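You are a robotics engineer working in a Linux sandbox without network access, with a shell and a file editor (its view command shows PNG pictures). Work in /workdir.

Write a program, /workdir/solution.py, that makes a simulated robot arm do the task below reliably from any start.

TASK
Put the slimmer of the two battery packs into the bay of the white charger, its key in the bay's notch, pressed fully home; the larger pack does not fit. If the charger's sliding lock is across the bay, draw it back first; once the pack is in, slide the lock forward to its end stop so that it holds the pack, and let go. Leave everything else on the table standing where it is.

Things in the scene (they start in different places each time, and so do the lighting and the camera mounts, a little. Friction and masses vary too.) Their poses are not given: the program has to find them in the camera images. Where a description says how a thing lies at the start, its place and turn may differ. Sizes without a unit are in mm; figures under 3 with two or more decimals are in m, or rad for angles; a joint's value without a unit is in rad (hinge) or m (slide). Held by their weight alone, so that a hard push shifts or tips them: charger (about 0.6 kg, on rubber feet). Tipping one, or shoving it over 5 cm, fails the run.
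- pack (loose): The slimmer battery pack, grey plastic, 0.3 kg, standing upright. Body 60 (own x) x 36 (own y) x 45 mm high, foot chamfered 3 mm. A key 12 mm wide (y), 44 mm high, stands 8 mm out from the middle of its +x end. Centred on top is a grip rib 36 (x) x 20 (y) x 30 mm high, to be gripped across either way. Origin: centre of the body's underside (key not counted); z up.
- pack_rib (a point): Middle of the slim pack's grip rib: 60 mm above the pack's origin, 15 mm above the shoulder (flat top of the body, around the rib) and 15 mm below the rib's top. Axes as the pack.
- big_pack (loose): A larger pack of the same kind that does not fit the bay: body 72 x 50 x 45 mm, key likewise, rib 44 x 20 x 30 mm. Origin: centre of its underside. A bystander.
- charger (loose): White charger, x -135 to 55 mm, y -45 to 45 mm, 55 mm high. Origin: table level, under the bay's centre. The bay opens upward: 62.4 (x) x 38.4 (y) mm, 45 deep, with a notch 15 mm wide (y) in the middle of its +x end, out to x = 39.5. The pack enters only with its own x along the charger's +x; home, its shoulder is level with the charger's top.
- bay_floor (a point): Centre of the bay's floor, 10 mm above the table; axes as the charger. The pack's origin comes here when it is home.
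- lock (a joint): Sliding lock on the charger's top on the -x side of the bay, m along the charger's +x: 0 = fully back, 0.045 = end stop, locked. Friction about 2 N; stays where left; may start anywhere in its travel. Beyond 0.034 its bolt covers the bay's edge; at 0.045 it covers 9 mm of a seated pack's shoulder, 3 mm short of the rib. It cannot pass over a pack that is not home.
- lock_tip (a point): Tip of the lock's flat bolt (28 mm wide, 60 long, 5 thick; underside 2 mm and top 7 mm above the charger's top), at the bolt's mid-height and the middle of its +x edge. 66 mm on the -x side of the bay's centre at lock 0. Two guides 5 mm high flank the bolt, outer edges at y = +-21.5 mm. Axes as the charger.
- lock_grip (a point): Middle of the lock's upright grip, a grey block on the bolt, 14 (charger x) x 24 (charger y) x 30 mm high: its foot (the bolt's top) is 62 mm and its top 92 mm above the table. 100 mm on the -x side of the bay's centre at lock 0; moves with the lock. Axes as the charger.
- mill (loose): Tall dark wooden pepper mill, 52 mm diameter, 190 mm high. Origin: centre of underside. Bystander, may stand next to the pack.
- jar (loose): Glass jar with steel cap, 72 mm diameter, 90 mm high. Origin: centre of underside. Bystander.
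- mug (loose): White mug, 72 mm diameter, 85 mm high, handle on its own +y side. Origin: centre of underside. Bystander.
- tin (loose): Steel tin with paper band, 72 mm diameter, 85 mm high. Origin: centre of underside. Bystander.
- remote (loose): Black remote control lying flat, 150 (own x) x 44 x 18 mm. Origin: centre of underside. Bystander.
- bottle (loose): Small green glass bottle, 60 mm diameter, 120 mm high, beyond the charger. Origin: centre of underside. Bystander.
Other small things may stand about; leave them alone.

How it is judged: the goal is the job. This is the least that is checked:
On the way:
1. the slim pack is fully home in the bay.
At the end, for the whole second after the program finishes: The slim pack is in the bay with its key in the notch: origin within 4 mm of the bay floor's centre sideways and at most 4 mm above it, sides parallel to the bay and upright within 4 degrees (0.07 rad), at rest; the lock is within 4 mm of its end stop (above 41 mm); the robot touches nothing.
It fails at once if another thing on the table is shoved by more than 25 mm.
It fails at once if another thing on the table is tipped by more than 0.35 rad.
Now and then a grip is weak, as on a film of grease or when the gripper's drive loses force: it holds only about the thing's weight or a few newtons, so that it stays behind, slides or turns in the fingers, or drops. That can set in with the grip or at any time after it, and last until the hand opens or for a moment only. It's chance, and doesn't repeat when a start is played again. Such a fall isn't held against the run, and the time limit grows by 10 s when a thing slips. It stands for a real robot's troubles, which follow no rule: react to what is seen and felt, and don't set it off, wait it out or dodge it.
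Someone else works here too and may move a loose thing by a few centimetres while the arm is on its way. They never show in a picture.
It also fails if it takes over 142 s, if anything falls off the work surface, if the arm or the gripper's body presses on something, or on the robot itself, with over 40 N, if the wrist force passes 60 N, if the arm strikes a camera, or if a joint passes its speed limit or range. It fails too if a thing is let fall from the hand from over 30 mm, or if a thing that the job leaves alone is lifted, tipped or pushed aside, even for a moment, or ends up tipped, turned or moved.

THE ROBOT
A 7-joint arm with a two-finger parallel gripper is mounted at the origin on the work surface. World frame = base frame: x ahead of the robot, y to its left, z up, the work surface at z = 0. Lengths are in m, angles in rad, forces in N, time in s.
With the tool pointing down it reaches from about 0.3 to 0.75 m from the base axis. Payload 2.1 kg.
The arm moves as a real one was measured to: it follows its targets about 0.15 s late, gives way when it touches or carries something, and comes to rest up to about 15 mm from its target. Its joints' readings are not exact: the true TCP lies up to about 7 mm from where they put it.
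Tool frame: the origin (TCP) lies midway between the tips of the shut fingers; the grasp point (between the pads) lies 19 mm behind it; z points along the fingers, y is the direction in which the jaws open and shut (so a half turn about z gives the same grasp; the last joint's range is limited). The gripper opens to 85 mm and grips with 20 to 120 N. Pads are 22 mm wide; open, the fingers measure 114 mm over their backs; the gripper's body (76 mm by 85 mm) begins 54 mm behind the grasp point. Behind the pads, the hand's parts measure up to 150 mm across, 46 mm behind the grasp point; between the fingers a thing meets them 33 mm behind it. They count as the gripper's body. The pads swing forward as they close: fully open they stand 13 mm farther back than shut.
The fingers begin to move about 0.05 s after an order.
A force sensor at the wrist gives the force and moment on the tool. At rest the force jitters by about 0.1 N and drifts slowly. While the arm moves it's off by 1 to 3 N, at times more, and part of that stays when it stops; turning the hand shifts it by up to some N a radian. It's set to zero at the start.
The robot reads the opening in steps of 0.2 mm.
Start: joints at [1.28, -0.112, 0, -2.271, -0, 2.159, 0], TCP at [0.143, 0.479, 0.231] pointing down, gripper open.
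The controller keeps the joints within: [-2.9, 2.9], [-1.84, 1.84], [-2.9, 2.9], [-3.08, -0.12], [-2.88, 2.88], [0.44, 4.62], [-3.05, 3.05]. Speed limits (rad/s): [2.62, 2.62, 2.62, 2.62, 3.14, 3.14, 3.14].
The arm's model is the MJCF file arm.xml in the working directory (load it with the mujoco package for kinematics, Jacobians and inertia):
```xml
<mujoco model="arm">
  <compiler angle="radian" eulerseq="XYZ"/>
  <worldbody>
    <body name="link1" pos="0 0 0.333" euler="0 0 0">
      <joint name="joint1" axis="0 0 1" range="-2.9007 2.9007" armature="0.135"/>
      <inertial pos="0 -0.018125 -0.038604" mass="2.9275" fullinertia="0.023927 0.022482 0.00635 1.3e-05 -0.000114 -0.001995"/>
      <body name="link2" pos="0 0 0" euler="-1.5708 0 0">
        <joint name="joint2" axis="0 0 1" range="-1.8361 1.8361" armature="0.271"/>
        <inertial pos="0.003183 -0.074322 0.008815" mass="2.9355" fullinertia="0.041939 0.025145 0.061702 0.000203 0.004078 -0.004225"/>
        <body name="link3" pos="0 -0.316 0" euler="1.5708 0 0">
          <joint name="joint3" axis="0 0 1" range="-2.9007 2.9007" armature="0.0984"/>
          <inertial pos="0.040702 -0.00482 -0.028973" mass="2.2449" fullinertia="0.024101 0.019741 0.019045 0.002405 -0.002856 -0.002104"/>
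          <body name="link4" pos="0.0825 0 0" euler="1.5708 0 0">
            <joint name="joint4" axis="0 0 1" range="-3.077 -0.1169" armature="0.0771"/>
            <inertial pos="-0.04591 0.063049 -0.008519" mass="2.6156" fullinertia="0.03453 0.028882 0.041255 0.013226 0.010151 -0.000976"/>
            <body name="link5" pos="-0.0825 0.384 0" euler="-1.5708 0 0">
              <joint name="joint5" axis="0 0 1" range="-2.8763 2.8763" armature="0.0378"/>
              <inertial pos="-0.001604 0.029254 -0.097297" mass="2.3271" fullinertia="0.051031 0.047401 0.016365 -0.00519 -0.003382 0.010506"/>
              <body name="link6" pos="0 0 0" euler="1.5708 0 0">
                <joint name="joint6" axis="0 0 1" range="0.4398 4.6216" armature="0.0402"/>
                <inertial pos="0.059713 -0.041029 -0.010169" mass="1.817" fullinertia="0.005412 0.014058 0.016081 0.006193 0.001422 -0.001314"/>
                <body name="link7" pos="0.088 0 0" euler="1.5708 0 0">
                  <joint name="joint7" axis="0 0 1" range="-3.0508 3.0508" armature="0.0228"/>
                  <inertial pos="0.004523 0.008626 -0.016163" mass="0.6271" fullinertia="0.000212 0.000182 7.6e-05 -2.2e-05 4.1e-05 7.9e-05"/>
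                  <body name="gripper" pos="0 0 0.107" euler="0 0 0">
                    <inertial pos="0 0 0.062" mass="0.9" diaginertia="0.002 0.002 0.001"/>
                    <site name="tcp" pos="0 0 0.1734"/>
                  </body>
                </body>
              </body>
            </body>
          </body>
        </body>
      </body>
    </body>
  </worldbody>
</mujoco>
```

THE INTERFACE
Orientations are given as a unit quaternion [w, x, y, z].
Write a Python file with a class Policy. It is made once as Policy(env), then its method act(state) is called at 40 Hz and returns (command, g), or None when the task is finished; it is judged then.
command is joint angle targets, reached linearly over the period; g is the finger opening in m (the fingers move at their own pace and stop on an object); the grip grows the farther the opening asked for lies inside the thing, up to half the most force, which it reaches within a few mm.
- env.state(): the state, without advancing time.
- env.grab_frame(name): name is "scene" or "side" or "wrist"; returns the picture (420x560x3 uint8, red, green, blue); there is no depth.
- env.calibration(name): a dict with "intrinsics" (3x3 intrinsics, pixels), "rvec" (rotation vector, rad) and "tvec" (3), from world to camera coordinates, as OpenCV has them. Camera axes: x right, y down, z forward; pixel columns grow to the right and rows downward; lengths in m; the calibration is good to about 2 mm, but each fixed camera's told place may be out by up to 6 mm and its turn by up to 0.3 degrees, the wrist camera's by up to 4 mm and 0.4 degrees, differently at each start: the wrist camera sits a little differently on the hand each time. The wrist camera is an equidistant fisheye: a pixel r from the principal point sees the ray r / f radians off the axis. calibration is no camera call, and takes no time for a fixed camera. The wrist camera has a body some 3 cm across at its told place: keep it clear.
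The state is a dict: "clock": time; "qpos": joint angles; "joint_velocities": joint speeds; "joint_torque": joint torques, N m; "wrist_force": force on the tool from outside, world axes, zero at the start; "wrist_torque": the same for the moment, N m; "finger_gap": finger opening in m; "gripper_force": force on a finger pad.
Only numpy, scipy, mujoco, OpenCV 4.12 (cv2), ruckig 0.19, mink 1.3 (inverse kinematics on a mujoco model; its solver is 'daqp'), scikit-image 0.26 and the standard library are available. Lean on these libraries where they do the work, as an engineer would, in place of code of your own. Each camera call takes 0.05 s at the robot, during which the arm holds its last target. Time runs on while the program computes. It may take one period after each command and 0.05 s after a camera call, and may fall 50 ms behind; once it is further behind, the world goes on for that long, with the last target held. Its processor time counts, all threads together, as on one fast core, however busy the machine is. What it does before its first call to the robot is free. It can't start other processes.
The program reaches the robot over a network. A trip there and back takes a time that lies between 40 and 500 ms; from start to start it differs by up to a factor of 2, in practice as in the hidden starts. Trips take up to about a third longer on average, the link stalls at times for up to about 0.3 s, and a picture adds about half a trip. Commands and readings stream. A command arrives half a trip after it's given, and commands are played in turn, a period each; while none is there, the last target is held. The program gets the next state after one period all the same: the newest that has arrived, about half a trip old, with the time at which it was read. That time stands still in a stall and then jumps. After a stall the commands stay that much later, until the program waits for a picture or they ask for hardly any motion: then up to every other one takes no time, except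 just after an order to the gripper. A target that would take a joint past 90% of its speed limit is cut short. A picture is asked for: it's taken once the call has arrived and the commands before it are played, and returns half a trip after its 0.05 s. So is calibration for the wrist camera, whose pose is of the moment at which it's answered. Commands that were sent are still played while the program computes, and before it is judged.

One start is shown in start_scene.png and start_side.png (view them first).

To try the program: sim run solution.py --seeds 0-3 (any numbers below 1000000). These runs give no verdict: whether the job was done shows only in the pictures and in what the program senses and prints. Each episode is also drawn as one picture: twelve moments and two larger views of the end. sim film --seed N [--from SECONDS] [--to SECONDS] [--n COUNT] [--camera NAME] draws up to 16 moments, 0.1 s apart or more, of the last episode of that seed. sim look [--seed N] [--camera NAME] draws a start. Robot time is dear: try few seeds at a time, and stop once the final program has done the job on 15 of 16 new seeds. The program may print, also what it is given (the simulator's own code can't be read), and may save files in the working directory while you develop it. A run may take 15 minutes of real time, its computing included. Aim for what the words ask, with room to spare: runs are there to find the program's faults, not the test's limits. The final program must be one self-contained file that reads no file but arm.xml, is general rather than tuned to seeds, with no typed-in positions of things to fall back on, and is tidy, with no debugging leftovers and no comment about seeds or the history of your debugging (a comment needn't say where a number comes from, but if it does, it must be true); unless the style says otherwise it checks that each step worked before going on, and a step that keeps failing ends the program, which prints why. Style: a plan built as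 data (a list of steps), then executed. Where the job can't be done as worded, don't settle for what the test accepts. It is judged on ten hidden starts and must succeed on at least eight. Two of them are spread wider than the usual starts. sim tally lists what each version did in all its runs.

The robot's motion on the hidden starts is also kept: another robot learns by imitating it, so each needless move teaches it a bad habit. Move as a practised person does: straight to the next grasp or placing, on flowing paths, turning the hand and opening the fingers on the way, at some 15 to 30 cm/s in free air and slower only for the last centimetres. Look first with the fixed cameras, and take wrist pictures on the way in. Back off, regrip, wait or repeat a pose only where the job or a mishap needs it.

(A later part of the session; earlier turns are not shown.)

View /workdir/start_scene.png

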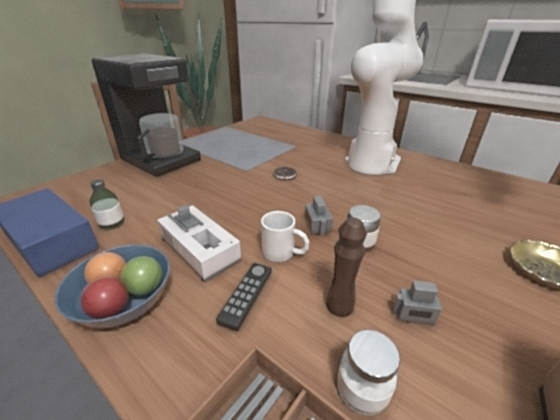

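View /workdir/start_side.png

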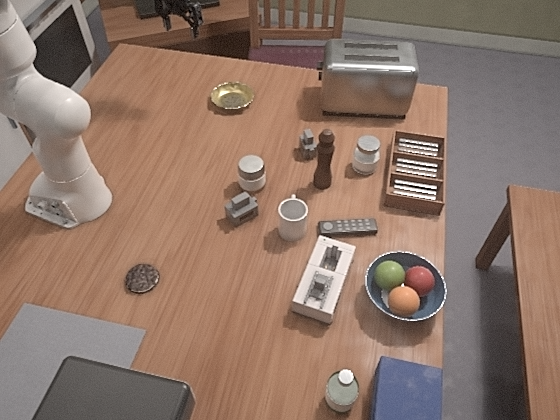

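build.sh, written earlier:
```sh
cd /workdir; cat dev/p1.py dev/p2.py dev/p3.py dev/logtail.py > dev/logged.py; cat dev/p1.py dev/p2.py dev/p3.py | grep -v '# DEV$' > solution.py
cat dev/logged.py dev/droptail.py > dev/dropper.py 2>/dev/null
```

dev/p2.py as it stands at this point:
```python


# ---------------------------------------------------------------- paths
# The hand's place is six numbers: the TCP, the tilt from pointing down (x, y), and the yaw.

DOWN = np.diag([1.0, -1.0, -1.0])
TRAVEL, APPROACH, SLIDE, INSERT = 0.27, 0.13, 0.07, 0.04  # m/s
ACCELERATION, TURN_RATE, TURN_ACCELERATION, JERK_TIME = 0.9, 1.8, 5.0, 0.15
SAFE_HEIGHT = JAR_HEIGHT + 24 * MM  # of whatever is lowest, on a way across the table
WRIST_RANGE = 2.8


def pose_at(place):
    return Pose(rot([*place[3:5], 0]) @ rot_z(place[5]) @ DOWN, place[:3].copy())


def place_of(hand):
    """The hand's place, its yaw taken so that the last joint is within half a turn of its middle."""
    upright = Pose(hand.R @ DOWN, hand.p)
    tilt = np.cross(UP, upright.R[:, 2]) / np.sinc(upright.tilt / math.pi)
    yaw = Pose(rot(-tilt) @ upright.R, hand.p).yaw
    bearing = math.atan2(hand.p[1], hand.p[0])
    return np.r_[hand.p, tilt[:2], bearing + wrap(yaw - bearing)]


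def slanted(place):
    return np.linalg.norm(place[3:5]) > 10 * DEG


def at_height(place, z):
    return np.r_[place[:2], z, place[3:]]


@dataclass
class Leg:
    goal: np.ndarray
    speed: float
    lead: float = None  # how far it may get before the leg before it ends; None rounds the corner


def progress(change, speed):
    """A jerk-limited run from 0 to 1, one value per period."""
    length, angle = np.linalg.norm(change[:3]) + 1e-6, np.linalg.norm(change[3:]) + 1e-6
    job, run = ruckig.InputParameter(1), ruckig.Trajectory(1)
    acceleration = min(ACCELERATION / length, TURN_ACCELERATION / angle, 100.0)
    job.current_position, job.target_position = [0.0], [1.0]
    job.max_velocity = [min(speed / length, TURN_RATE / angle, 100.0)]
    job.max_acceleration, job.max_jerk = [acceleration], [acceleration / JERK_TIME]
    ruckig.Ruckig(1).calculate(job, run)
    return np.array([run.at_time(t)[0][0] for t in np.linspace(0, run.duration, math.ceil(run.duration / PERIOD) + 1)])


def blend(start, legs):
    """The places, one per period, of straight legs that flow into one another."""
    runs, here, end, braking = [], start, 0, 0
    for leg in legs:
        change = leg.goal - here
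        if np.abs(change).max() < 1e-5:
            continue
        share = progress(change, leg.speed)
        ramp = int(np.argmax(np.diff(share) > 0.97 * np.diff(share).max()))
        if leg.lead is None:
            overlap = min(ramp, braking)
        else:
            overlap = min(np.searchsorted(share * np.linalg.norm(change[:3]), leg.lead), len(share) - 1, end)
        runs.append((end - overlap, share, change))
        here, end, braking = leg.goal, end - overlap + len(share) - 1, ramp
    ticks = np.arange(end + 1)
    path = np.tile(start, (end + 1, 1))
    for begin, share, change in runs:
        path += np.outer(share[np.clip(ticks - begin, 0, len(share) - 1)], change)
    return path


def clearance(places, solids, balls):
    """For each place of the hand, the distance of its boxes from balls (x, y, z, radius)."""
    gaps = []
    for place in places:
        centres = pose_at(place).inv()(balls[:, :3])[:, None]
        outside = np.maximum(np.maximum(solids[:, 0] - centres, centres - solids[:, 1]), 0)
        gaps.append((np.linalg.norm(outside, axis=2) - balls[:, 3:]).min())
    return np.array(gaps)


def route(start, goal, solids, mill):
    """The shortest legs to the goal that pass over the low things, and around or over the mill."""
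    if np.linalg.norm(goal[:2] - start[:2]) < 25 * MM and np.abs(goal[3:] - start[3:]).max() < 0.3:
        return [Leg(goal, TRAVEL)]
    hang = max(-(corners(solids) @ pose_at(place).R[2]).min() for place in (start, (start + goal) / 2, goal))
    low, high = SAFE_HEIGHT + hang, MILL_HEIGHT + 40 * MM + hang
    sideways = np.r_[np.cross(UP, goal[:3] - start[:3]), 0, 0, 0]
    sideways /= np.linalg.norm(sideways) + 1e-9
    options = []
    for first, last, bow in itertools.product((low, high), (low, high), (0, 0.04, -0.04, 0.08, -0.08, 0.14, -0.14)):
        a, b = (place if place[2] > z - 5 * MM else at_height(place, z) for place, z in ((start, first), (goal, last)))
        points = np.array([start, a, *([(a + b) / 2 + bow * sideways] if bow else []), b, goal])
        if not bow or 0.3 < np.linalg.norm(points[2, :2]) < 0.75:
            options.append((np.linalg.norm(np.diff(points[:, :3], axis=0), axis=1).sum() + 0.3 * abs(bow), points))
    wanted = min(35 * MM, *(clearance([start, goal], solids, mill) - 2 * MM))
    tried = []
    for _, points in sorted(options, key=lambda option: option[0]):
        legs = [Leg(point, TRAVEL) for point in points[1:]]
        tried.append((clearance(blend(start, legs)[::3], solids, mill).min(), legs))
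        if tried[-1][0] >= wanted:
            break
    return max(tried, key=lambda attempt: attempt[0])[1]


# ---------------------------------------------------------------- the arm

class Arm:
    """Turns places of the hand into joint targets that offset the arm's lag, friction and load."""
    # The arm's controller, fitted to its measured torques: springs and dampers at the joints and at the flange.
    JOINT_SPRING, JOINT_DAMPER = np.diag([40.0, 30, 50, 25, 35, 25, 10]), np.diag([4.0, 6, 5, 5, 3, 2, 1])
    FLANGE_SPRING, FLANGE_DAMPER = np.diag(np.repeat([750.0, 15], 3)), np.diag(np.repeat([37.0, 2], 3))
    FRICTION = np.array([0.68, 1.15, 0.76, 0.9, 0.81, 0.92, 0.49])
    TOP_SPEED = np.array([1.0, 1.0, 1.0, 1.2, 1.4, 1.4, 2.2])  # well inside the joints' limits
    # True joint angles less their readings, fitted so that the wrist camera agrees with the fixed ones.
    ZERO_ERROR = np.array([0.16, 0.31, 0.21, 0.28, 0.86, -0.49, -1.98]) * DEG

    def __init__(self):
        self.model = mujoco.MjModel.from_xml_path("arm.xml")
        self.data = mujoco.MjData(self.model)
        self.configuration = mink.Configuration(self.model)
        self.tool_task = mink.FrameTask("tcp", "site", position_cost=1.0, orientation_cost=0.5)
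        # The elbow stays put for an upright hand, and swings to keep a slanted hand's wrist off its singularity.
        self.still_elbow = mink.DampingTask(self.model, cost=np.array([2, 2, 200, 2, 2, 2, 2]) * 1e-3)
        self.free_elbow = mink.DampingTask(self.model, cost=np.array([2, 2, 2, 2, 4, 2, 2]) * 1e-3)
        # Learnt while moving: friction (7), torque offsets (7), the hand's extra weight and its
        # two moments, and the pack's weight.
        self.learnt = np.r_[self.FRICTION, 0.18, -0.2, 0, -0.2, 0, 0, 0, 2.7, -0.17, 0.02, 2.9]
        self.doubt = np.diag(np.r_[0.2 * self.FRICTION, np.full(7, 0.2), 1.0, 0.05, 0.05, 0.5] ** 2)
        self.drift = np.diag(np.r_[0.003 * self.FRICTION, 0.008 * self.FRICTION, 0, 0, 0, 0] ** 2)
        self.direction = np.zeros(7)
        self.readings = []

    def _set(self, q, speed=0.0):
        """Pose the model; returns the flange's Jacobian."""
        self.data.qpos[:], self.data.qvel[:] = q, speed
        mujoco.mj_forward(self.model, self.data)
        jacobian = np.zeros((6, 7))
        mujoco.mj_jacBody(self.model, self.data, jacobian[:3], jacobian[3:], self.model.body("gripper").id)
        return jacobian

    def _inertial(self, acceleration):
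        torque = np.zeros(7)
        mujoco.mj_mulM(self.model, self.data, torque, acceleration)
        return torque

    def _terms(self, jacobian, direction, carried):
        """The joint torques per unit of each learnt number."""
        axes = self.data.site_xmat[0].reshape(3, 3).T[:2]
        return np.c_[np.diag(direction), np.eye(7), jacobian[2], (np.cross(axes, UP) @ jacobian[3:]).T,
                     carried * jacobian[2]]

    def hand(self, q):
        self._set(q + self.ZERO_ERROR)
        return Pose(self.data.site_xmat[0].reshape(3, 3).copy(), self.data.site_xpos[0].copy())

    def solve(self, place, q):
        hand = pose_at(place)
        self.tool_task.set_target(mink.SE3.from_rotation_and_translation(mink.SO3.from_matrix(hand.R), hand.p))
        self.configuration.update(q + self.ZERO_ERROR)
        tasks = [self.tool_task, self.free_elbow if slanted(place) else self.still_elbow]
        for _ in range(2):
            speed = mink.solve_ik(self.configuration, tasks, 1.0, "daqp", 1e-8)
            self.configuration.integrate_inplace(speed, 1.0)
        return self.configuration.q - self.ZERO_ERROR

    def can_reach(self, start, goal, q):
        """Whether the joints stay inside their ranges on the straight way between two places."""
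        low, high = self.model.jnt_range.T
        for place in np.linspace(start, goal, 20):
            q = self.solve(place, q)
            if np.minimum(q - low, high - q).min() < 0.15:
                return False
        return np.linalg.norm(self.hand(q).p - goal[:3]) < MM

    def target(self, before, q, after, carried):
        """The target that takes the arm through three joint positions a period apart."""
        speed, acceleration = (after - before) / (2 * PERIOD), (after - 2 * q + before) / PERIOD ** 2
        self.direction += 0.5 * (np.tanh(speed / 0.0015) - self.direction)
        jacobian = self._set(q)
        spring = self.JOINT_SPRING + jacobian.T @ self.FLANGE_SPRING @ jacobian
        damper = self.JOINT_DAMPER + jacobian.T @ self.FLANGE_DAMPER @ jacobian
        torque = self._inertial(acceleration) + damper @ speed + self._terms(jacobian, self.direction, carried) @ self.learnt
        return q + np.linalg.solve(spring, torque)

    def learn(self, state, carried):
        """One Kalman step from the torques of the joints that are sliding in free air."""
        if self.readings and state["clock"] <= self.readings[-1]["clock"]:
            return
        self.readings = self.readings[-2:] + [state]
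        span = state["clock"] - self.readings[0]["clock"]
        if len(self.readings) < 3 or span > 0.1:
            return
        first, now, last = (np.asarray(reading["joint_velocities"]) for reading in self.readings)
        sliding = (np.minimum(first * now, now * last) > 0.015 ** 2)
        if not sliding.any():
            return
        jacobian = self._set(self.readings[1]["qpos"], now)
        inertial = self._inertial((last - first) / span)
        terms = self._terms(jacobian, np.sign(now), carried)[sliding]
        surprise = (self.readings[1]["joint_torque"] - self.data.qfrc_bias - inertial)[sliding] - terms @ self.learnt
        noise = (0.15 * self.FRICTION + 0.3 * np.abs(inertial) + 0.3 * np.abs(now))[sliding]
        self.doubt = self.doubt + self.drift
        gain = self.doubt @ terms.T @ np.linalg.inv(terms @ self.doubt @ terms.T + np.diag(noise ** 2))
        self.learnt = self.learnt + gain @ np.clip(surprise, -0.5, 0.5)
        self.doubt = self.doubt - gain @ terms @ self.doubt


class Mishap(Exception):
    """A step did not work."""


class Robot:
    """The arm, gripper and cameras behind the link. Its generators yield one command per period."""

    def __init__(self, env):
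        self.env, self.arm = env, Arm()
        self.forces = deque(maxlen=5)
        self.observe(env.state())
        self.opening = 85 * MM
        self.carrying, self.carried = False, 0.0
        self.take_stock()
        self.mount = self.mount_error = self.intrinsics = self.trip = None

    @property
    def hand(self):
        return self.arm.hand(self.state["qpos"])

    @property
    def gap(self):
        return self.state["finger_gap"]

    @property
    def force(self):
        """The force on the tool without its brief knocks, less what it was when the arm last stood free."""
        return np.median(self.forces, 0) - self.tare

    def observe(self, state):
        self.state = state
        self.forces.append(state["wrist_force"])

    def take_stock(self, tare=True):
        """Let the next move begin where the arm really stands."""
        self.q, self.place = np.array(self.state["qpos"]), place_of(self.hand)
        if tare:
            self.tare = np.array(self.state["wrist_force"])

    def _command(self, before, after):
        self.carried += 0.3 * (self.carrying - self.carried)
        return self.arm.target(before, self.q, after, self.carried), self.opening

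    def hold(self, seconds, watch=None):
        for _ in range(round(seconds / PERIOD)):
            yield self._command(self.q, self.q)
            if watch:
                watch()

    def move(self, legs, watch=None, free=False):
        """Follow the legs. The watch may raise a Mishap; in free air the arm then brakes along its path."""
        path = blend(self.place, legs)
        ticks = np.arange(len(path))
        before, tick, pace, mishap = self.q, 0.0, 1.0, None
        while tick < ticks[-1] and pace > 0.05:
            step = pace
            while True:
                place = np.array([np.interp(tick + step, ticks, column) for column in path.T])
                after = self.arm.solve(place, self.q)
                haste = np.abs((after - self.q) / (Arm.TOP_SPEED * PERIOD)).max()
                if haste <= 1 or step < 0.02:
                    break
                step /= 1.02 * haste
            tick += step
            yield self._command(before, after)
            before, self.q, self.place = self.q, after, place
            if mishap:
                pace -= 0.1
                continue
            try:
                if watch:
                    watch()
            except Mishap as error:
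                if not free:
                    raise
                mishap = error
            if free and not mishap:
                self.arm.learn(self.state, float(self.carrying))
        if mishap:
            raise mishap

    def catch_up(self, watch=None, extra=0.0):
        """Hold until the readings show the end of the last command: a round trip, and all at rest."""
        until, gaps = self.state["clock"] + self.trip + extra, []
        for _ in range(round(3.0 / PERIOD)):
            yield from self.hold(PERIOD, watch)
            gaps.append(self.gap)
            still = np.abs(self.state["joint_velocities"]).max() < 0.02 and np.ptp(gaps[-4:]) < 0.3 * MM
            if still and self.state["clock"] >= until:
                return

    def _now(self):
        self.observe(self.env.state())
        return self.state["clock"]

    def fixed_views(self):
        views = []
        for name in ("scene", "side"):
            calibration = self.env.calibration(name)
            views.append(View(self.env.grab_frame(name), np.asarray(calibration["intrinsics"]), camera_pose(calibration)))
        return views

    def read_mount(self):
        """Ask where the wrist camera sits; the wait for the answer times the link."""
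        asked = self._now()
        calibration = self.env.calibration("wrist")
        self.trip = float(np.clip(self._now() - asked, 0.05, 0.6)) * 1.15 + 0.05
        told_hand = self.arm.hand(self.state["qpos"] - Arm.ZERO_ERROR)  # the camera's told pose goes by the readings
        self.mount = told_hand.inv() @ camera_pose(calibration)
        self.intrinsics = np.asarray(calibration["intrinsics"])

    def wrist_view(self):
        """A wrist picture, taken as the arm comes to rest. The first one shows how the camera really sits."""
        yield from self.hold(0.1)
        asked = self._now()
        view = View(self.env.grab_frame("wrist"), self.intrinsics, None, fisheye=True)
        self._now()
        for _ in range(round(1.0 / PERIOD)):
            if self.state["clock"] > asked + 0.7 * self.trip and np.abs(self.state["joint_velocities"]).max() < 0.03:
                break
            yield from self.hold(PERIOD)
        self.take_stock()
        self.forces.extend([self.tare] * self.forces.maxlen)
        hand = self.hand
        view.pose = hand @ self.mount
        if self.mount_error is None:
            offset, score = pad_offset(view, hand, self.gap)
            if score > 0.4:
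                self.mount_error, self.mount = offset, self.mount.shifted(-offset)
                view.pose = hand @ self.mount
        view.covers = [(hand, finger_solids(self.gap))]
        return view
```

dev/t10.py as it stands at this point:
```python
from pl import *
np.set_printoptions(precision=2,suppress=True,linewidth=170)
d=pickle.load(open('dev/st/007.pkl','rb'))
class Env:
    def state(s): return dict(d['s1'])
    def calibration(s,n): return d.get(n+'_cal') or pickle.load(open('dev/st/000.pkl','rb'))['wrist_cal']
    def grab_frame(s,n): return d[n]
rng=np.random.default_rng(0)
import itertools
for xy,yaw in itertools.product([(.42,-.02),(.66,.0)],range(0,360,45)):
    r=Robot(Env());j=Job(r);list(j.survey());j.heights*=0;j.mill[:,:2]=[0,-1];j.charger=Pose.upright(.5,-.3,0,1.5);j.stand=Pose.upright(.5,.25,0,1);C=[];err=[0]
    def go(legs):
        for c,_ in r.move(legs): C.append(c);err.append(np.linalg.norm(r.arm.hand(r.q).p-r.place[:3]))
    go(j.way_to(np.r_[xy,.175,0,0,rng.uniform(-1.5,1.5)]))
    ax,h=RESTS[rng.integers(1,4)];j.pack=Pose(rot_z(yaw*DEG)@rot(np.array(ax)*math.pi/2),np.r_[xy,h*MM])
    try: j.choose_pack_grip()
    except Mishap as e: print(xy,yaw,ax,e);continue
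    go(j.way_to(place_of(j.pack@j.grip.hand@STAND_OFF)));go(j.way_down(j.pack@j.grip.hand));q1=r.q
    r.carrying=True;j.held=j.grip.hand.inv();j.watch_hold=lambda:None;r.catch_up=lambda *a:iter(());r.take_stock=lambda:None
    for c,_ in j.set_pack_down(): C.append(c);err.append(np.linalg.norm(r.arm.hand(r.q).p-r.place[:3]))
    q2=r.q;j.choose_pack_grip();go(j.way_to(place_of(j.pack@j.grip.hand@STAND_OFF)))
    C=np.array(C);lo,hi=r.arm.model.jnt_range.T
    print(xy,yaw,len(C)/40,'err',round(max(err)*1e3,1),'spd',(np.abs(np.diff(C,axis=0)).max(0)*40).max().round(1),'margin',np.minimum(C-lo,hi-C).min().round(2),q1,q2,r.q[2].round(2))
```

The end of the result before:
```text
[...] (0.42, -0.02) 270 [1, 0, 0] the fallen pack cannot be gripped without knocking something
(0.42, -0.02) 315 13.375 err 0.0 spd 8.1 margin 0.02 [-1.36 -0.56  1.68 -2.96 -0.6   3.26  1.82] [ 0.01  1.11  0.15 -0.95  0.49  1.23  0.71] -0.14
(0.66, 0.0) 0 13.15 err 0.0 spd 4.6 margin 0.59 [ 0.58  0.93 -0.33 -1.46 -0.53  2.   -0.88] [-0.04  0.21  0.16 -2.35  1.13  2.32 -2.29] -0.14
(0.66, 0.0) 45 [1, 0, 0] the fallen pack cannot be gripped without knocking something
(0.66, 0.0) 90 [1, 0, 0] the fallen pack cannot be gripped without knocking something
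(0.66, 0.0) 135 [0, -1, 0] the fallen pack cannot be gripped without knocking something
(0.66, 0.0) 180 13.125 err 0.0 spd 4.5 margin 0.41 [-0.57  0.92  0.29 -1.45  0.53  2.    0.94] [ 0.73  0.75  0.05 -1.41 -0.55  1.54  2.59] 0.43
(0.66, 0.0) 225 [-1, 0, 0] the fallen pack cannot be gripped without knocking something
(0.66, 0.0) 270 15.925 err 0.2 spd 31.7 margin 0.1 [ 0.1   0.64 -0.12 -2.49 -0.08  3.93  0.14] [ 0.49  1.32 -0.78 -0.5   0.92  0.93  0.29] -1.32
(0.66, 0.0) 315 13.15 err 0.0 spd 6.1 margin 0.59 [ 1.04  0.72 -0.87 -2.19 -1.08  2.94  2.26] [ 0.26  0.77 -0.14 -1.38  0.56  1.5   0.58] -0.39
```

```bash
cd /workdir; python - <<'E'
def sub(s,a,b):
    assert a in s,a
    return s.replace(a,b)
s=open('dev/p2.py').read()
a=s.index("        # The elbow stays put");b=s.index("        # Learnt while")
s=s[:a]+"        self.elbow_task = mink.DampingTask(self.model, cost=np.array([1, 1, 1000, 1, 1, 1, 1]) * 1e-3)\n"+s[b:]
s=sub(s,"        tasks = [self.tool_task, self.free_elbow if slanted(place) else self.still_elbow]\n","").replace("self.configuration, tasks,","self.configuration, [self.tool_task, self.elbow_task],")
a=s.index("    def can_reach");b=s.index("    def target(")
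s=s[:a]+'''    def can_reach(self, start, goal, q):
        """Whether the joints stay inside their ranges, and move evenly, on the straight way between two places."""
        low, high = self.model.jnt_range.T
        for place in np.linspace(start, goal, 25):
            q, before = self.solve(place, q), q
            if np.minimum(q - low, high - q).min() < 0.15 or np.abs(q - before).max() > 0.3:
                return False
        return np.linalg.norm(self.hand(q).p - goal[:3]) < MM

'''+s[b:]
open('dev/p2.py','w').write(s)
E
sh dev/build.sh; sed -i "s/max().round(1),'margin'/max().round(1),np.unravel_index(np.abs(np.diff(C,axis=0)).argmax(),(len(C)-1,7)),'margin'/; s/(.42,-.02),(.66,.0)/(.42,-.02),(.55,0),(.66,.0)/" dev/t10.py; OMP_NUM_THREADS=1 python dev/t10.py | sed 's/np.int64//g'
```

```text
(0.42, -0.02) 0 12.8 err 0.0 spd 2.7 ((455), (6)) margin 0.3 [ 0.43  0.39  0.   -2.35 -0.87  2.14 -0.39] [ 0.11  0.21  0.   -2.34  1.15  2.29 -2.3 ] 0.0
(0.42, -0.02) 45 13.025 err 0.0 spd 2.7 ((463), (6)) margin 0.3 [-0.32  0.69  0.   -1.78  0.31  1.74  0.33] [ 0.8   0.2   0.   -2.36 -1.21  2.31  2.37] 0.0
(0.42, -0.02) 90 13.05 err 0.0 spd 2.7 ((464), (6)) margin 0.3 [-0.04  0.81  0.   -1.55 -0.04  1.58  0.02] [ 0.8   0.2   0.   -2.36 -1.21  2.31  2.37] 0.0
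(0.42, -0.02) 135 12.6 err 0.0 spd 2.4 ((118), (6)) margin 0.22 [-0.32  0.67  0.   -1.78  0.31  1.72 -2.81] [ 0.8   0.2   0.   -2.36 -1.21  2.31 -0.77] 0.0
(0.42, -0.02) 180 12.4 err 0.0 spd 2.4 ((272), (6)) margin 0.3 [-0.04  0.78  0.   -1.56 -0.04  1.57  0.01] [ 0.8   0.2   0.   -2.36 -1.21  2.31  2.37] 0.0
(0.42, -0.02) 225 12.975 err 0.0 spd 2.2 ((457), (6)) margin 0.3 [ 0.25  0.64  0.   -1.83 -0.39  1.76 -0.29] [ 0.32  0.04  0.   -2.58  1.83  2.67 -2.36] 0.0
(0.42, -0.02) 270 [1, 0, 0] the fallen pack cannot be gripped without knocking something
(0.42, -0.02) 315 12.425 err 0.0 spd 2.0 ((116), (4)) margin 0.07 [ 0.36  0.08  0.   -2.83 -1.77  2.43  2.85] [ 0.16  0.77  0.   -1.39  0.48  1.53  0.63] 0.0
(0.55, 0) 0 12.8 err 0.0 spd 2.7 ((455), (6)) margin 0.49 [ 0.39  0.64  0.   -1.9  -0.83  2.03 -0.58] [ 0.11  0.21  0.   -2.34  1.15  2.29 -2.3 ] 0.0
(0.55, 0) 45 79.0 err 513.2 spd 5019.7 ((287), (3)) margin -78.38 [-0.26  1.08  0.01 -1.06  0.35  1.45  0.49] [ 0.79  0.2   0.01 -2.36 -1.21  2.31  2.37] 0.01
(0.55, 0) 90 13.9 err 0.0 spd 3.2 ((254), (3)) margin 0.35 [-0.01  0.96  0.   -1.19 -0.02  1.64  0.04] [ 0.94  0.34  0.   -2.32 -1.37  2.06  2.63] 0.0
(0.55, 0) 135 65.6 err 513.2 spd 5004.1 ((412), (3)) margin -78.38 [-0.27  1.58  0.01 -0.12  0.4   1.02  0.64] [ 0.93  1.53  0.01 -0.12 -0.81  1.41  1.62] 0.01
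(0.55, 0) 180 12.675 err 0.0 spd 2.3 ((481), (6)) margin 0.41 [-0.4   0.64  0.   -1.9   0.79  2.03  0.65] [ 0.77  0.75  0.   -1.42 -0.52  1.55  2.58] 0.0
(0.55, 0) 225 82.85 err 511.4 spd 4957.1 ((260), (3)) margin -77.54 [-0.26  1.08  0.01 -1.06  0.35  1.45  0.49] [ 0.79  0.2   0.01 -2.36 -1.21  2.31  2.37] 0.01
(0.55, 0) 270 16.05 err 140.8 spd 45.7 ((154), (4)) margin -0.2 [-0.01  0.61 -0.   -2.79 -0.01  4.19  0.03] [-0.03  1.16  0.68 -1.14  2.86  4.63 -2.47] 0.61
(0.55, 0) 315 12.8 err 0.0 spd 2.8 ((125), (6)) margin 0.38 [ 0.29  0.31  0.   -2.47 -1.68  2.47  2.64] [ 0.16  0.77  0.   -1.39  0.48  1.53  0.63] 0.0
(0.66, 0.0) 0 17.45 err 15.3 spd 19.2 ((246), (3)) margin -0.13 [-0.13  0.43  0.12 -2.2  -2.89  2.88  2.88] [ 0.23  1.2   0.17 -0.61  0.12  1.08  0.46] 0.17
(0.66, 0.0) 45 13.175 err 0.0 spd 2.3 ((502), (6)) margin 0.48 [ 0.22  0.53  0.   -2.13 -1.6   2.51 -0.68] [ 0.16  0.77  0.   -1.39  0.48  1.53 -2.51] 0.0
(0.66, 0.0) 90 15.5 err 151.2 spd 750.0 ((329), (4)) margin -9.67 [-0.01  0.64 -0.   -2.5  -0.01  3.93  0.03] [ 0.29  1.2  -0.   -0.6   0.26  1.07  0.42] -0.0
(0.66, 0.0) 135 [0, -1, 0] the fallen pack cannot be gripped without knocking something
(0.66, 0.0) 180 [0, -1, 0] the fallen pack cannot be gripped without knocking something
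(0.66, 0.0) 225 [-1, 0, 0] the fallen pack cannot be gripped without knocking something
(0.66, 0.0) 270 12.725 err 0.0 spd 2.1 ((470), (6)) margin 0.59 [ 0.34  0.88  0.   -1.44 -0.79  1.89 -0.77] [ 0.11  0.21  0.   -2.34  1.15  2.29 -2.3 ] 0.0
(0.66, 0.0) 315 [-1, 0, 0] the fallen pack cannot be gripped without knocking something
```

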